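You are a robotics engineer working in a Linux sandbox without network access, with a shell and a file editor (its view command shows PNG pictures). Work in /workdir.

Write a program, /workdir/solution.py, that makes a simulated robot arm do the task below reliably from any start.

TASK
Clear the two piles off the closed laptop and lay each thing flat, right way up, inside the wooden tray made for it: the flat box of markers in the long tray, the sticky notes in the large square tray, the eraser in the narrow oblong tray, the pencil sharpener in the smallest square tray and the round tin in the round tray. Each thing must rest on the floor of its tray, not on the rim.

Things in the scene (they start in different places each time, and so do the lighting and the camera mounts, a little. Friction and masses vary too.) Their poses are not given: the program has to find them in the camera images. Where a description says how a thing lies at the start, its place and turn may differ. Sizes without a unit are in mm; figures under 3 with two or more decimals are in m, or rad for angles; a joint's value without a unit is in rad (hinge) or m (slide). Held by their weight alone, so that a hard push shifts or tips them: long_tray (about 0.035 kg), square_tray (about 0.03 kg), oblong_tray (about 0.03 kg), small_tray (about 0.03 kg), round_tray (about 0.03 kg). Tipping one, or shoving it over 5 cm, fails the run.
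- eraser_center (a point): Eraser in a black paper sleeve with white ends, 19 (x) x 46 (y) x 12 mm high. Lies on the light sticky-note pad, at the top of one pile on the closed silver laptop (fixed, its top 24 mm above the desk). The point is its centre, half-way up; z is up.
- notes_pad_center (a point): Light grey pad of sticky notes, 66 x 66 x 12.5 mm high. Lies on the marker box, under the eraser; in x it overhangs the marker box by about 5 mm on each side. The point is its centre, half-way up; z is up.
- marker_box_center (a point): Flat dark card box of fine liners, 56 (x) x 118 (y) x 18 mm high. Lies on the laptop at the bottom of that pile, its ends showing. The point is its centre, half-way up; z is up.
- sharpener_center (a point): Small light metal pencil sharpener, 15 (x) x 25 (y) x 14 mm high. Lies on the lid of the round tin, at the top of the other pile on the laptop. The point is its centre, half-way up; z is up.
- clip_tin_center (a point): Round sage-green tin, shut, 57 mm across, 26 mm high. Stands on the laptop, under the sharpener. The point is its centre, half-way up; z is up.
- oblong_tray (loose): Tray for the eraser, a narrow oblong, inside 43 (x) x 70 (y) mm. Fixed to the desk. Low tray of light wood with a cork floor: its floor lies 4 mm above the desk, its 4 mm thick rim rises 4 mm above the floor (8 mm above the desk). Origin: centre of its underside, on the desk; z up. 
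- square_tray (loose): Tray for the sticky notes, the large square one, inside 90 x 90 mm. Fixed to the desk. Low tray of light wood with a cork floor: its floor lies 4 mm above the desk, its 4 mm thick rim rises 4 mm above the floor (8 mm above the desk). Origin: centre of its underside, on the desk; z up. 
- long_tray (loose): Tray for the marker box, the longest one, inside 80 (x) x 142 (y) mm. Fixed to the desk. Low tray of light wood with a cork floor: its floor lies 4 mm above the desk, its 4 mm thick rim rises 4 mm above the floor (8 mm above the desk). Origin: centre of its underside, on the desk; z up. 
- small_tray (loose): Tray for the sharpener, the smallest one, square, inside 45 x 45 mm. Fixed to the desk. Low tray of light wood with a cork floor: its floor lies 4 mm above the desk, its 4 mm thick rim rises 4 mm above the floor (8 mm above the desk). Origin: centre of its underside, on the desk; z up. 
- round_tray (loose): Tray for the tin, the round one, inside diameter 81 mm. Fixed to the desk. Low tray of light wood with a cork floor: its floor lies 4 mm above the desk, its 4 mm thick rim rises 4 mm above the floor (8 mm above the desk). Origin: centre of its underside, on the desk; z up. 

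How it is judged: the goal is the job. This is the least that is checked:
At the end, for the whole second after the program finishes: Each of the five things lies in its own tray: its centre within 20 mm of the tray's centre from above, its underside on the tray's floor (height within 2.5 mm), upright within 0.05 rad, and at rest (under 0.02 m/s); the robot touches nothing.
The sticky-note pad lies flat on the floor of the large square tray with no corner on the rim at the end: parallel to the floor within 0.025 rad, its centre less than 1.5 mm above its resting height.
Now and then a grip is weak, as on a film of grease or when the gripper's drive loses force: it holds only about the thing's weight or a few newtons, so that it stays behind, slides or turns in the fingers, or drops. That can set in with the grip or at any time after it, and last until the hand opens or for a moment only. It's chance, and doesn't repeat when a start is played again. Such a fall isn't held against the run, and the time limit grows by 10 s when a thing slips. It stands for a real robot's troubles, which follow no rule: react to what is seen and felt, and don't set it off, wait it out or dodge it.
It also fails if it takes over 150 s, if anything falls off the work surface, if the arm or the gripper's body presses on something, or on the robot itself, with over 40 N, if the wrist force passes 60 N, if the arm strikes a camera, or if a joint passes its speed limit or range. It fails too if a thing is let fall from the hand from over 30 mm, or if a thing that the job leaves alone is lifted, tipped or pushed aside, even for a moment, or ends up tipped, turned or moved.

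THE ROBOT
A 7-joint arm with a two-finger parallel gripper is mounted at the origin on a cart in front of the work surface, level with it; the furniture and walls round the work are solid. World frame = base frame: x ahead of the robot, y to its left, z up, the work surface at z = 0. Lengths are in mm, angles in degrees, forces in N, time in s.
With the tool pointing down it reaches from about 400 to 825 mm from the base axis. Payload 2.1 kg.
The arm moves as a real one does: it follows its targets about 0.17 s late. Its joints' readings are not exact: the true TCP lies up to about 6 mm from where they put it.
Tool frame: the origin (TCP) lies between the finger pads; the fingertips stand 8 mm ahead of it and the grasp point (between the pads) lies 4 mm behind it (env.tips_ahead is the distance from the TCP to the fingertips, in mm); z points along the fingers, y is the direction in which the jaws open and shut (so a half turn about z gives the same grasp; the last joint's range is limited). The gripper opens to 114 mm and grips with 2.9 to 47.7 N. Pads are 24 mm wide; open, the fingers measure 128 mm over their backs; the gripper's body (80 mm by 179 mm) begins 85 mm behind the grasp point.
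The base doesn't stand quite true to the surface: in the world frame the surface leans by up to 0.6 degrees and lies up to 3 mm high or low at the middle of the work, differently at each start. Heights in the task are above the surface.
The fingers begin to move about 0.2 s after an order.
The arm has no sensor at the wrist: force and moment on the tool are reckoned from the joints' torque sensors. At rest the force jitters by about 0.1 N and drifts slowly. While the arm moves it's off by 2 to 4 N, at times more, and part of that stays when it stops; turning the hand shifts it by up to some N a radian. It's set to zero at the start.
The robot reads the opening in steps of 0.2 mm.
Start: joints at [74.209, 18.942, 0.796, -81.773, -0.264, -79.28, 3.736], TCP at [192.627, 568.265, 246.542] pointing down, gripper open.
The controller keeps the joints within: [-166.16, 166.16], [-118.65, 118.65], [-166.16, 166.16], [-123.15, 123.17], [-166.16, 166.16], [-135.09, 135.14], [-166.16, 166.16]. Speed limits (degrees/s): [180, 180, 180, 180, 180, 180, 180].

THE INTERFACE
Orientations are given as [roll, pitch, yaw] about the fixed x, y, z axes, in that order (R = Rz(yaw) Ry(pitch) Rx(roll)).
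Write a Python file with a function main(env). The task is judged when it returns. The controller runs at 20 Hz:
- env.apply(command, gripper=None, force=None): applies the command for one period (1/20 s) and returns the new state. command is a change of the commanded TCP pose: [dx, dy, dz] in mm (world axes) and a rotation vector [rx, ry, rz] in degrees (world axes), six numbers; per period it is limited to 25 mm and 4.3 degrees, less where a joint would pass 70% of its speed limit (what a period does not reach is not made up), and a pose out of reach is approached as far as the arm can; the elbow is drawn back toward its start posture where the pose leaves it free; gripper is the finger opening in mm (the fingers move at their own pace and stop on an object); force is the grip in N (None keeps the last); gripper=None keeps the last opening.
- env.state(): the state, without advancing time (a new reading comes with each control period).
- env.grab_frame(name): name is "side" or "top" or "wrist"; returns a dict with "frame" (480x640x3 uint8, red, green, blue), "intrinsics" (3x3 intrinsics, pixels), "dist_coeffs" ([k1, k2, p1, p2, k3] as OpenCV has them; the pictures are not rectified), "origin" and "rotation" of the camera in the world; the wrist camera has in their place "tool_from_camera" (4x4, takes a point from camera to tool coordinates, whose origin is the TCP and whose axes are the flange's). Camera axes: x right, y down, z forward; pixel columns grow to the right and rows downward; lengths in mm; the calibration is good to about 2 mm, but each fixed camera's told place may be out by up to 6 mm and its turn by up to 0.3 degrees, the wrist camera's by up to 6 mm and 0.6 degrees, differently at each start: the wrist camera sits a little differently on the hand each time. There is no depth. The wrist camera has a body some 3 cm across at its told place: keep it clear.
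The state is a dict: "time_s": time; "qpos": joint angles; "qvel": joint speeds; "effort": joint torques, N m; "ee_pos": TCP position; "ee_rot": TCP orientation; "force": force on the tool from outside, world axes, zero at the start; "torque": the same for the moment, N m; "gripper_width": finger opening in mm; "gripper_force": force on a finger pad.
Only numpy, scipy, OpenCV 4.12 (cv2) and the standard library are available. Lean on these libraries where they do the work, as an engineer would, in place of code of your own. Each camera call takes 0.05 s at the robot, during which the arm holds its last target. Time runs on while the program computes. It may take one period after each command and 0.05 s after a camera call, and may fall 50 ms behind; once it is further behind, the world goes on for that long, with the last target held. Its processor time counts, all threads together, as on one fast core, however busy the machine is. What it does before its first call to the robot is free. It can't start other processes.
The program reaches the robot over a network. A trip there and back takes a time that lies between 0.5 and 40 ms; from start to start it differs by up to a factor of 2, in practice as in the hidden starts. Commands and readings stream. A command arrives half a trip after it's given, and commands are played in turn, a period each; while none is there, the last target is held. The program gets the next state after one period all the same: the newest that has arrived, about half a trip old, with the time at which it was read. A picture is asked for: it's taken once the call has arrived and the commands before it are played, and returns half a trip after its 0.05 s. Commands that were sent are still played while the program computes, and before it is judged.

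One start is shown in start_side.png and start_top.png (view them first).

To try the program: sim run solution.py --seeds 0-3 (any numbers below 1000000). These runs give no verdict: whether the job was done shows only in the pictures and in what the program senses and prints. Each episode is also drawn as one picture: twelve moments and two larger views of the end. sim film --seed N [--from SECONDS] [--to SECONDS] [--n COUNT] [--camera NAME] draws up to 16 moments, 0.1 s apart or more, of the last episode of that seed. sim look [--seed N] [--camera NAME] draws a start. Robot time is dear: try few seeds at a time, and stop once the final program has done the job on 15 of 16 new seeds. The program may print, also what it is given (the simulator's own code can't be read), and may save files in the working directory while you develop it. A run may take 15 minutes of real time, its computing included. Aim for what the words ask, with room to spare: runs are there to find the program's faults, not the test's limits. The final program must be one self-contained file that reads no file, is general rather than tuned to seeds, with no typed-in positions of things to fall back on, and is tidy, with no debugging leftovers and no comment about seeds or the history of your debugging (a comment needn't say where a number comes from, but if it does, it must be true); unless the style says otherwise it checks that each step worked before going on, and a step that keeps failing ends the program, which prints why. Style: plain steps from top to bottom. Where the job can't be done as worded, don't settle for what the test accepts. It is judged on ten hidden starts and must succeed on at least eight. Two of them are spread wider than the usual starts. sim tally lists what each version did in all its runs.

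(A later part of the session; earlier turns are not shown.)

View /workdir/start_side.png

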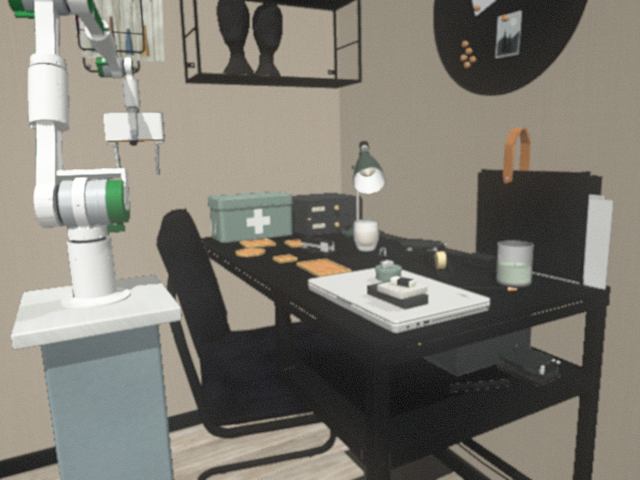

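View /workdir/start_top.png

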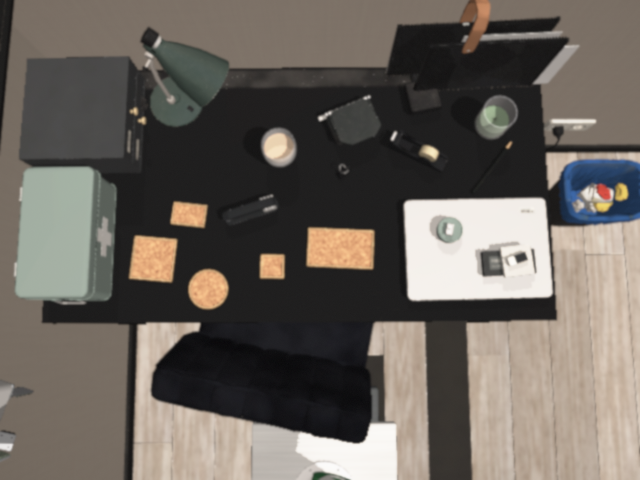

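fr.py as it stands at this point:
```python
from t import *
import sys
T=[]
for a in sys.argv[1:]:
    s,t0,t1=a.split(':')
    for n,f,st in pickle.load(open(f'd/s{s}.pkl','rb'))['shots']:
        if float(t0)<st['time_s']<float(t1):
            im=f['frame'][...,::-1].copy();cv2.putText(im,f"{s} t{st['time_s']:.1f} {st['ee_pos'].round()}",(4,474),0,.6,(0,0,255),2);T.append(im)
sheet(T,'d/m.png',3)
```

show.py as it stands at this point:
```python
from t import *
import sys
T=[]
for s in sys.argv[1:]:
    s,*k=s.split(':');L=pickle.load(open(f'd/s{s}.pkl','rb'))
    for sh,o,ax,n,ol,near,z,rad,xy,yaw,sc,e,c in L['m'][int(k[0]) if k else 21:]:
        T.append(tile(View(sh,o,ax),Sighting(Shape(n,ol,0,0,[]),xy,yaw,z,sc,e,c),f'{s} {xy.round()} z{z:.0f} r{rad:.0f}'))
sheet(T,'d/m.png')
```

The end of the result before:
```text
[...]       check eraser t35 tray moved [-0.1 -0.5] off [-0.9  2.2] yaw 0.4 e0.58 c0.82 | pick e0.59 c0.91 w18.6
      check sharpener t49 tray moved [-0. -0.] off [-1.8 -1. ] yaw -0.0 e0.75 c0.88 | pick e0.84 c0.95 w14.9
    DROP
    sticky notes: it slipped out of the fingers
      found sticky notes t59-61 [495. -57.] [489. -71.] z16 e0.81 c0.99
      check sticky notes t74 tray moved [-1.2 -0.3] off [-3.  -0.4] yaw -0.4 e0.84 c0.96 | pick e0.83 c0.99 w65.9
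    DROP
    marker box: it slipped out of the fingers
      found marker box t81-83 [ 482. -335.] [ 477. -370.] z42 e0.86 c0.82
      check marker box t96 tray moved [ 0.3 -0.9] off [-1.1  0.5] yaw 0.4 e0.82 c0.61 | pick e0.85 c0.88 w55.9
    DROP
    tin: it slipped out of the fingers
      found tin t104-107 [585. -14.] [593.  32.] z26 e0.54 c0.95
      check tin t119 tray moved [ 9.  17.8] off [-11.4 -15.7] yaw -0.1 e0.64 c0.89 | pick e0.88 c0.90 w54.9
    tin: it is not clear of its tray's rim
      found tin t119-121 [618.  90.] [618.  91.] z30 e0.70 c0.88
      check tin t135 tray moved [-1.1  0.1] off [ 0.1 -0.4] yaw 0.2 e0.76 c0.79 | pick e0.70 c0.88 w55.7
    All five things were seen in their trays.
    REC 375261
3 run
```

```bash
cd /workdir; python3 fr.py 8:31:36 8:64:74 9:26:34 9:65:70 10:27:37 10:79:83 10:106:109 11:68:73 11:99:101 5:120:122; cp d/m.png d/m1.png; sed -i 's/^        T.append(tile/        if rad in (35,25,20) and ("eras" in n or "sharp" in n or len(k)>1): T.append(tile/' show.py; python3 show.py 8 9 10 11
```

View /workdir/d/m1.png

View /workdir/d/m.png

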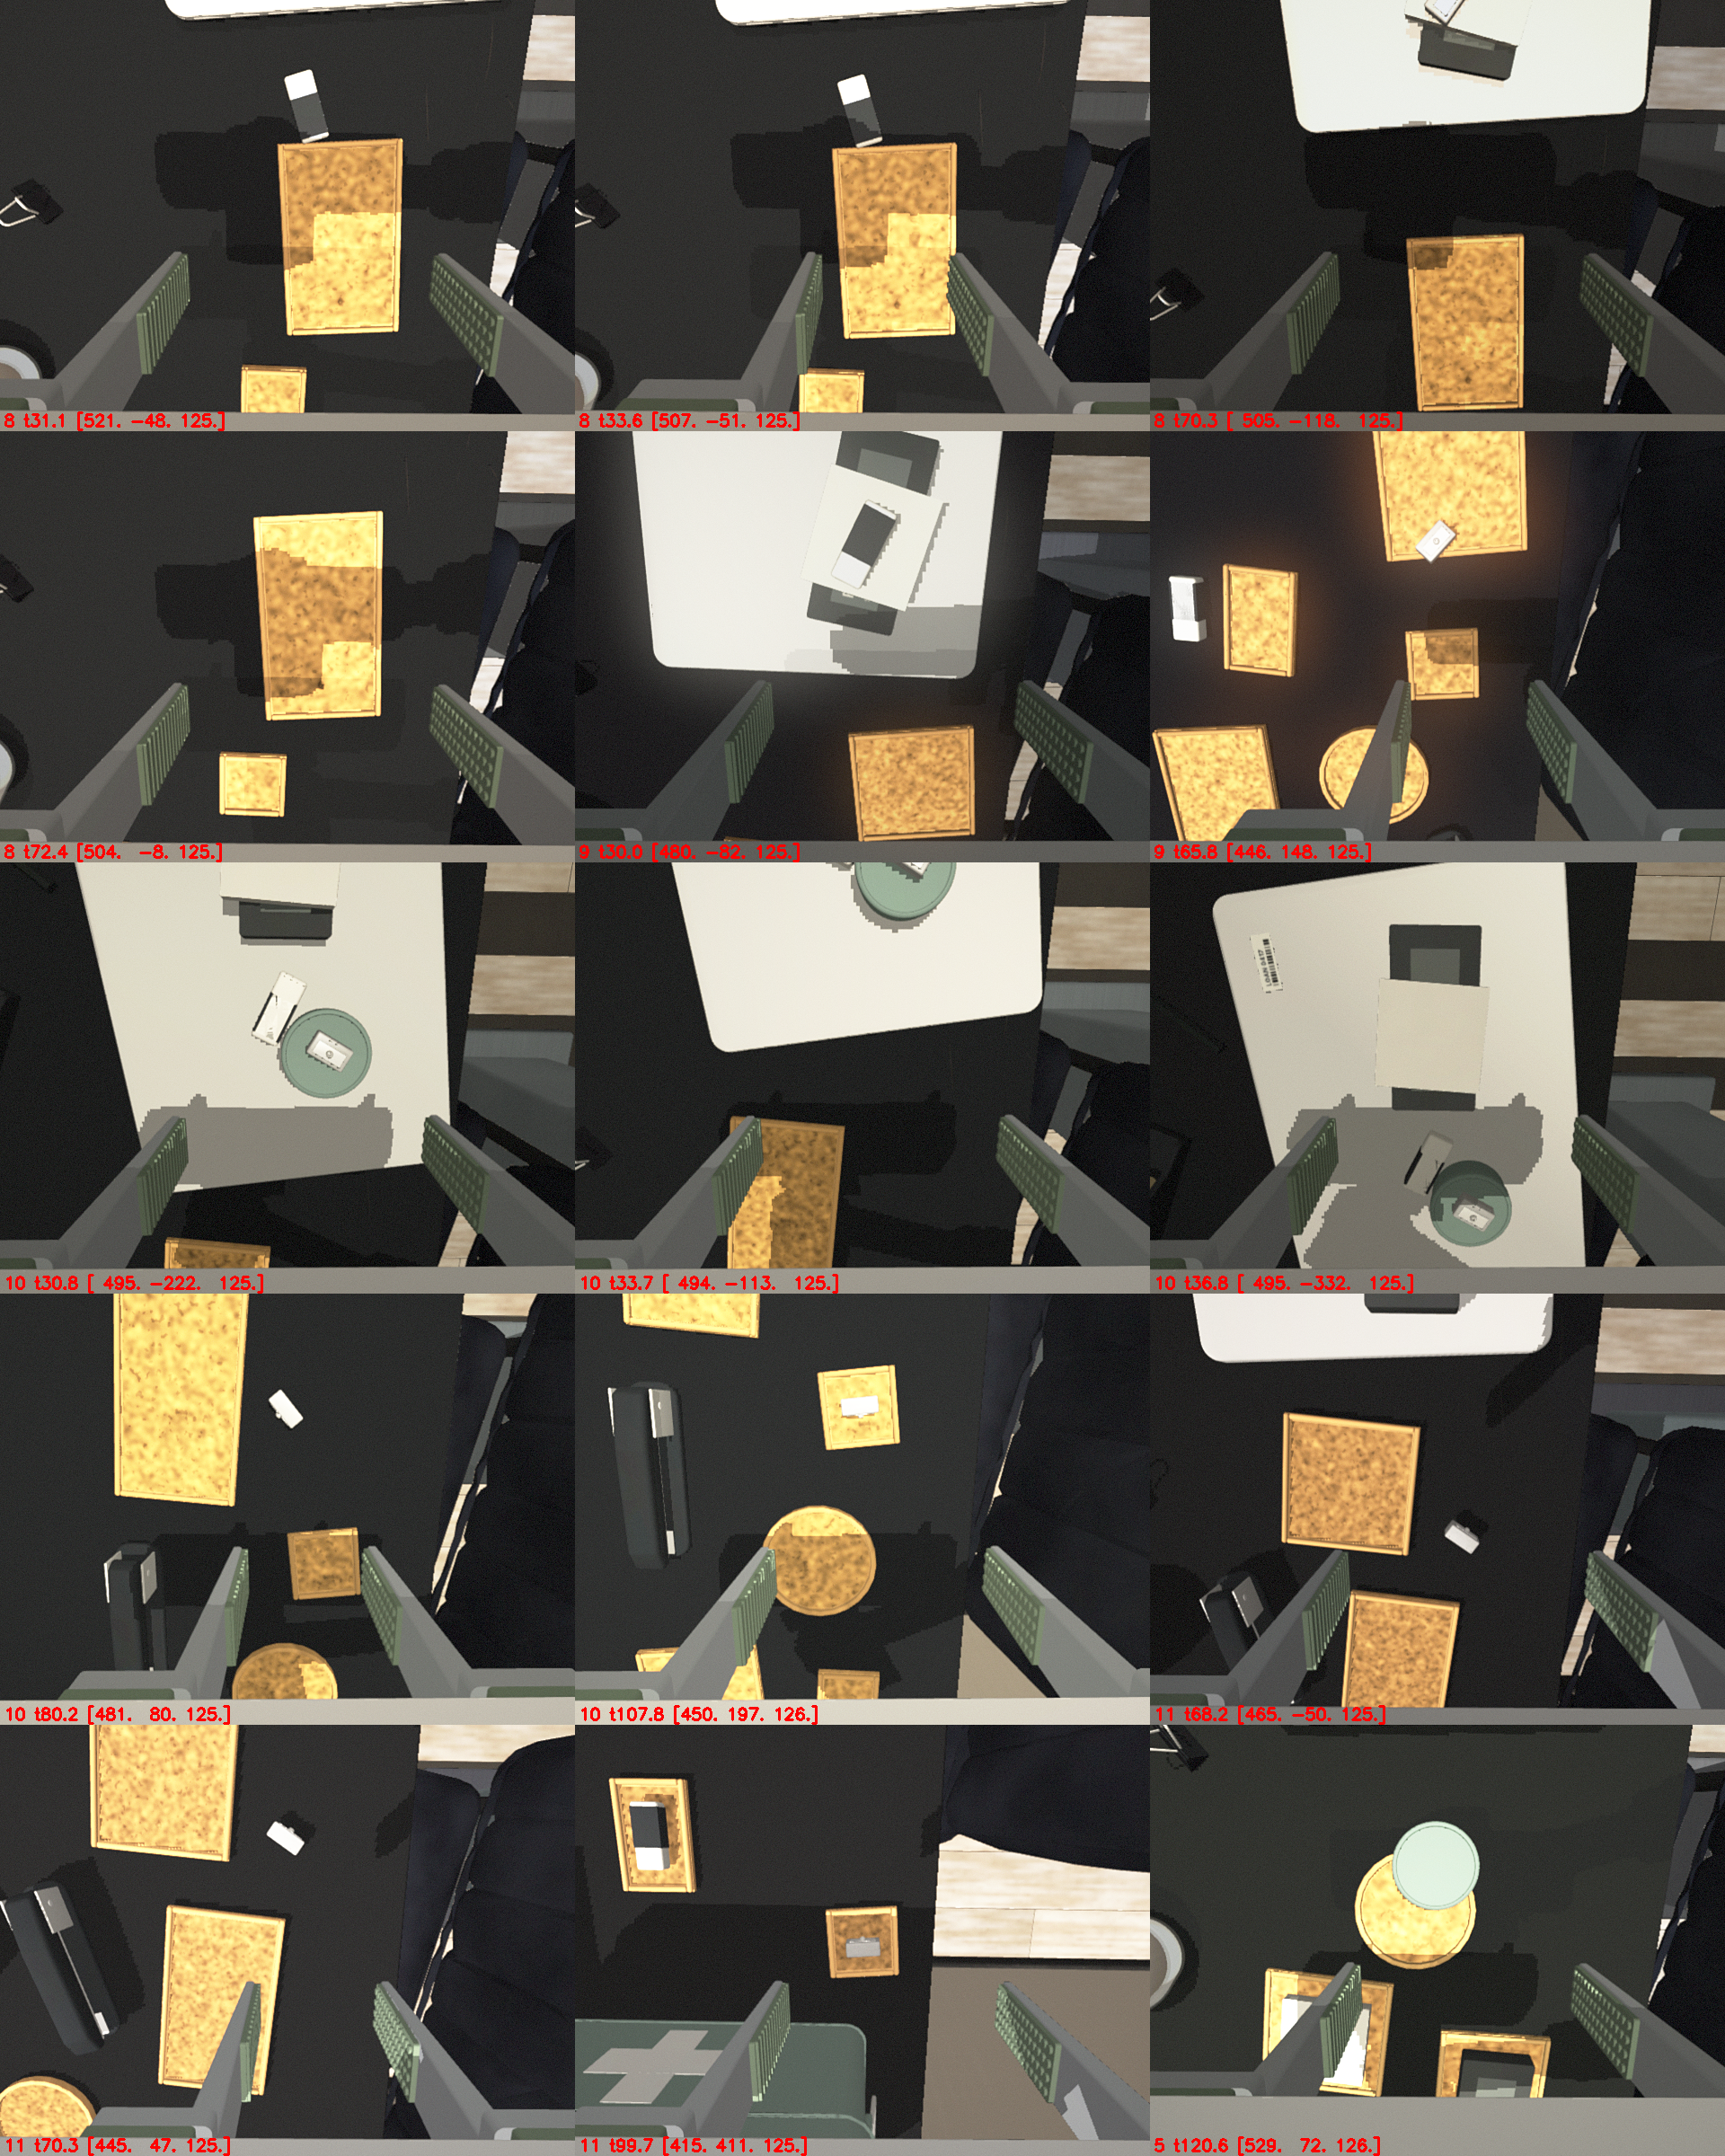

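```text
read_image /workdir/d/m.png failed: ret.returncode=1, ret.stderr=b'convert: the picture is 1928x4097 pixels; each side may be at most 4096\n'
```

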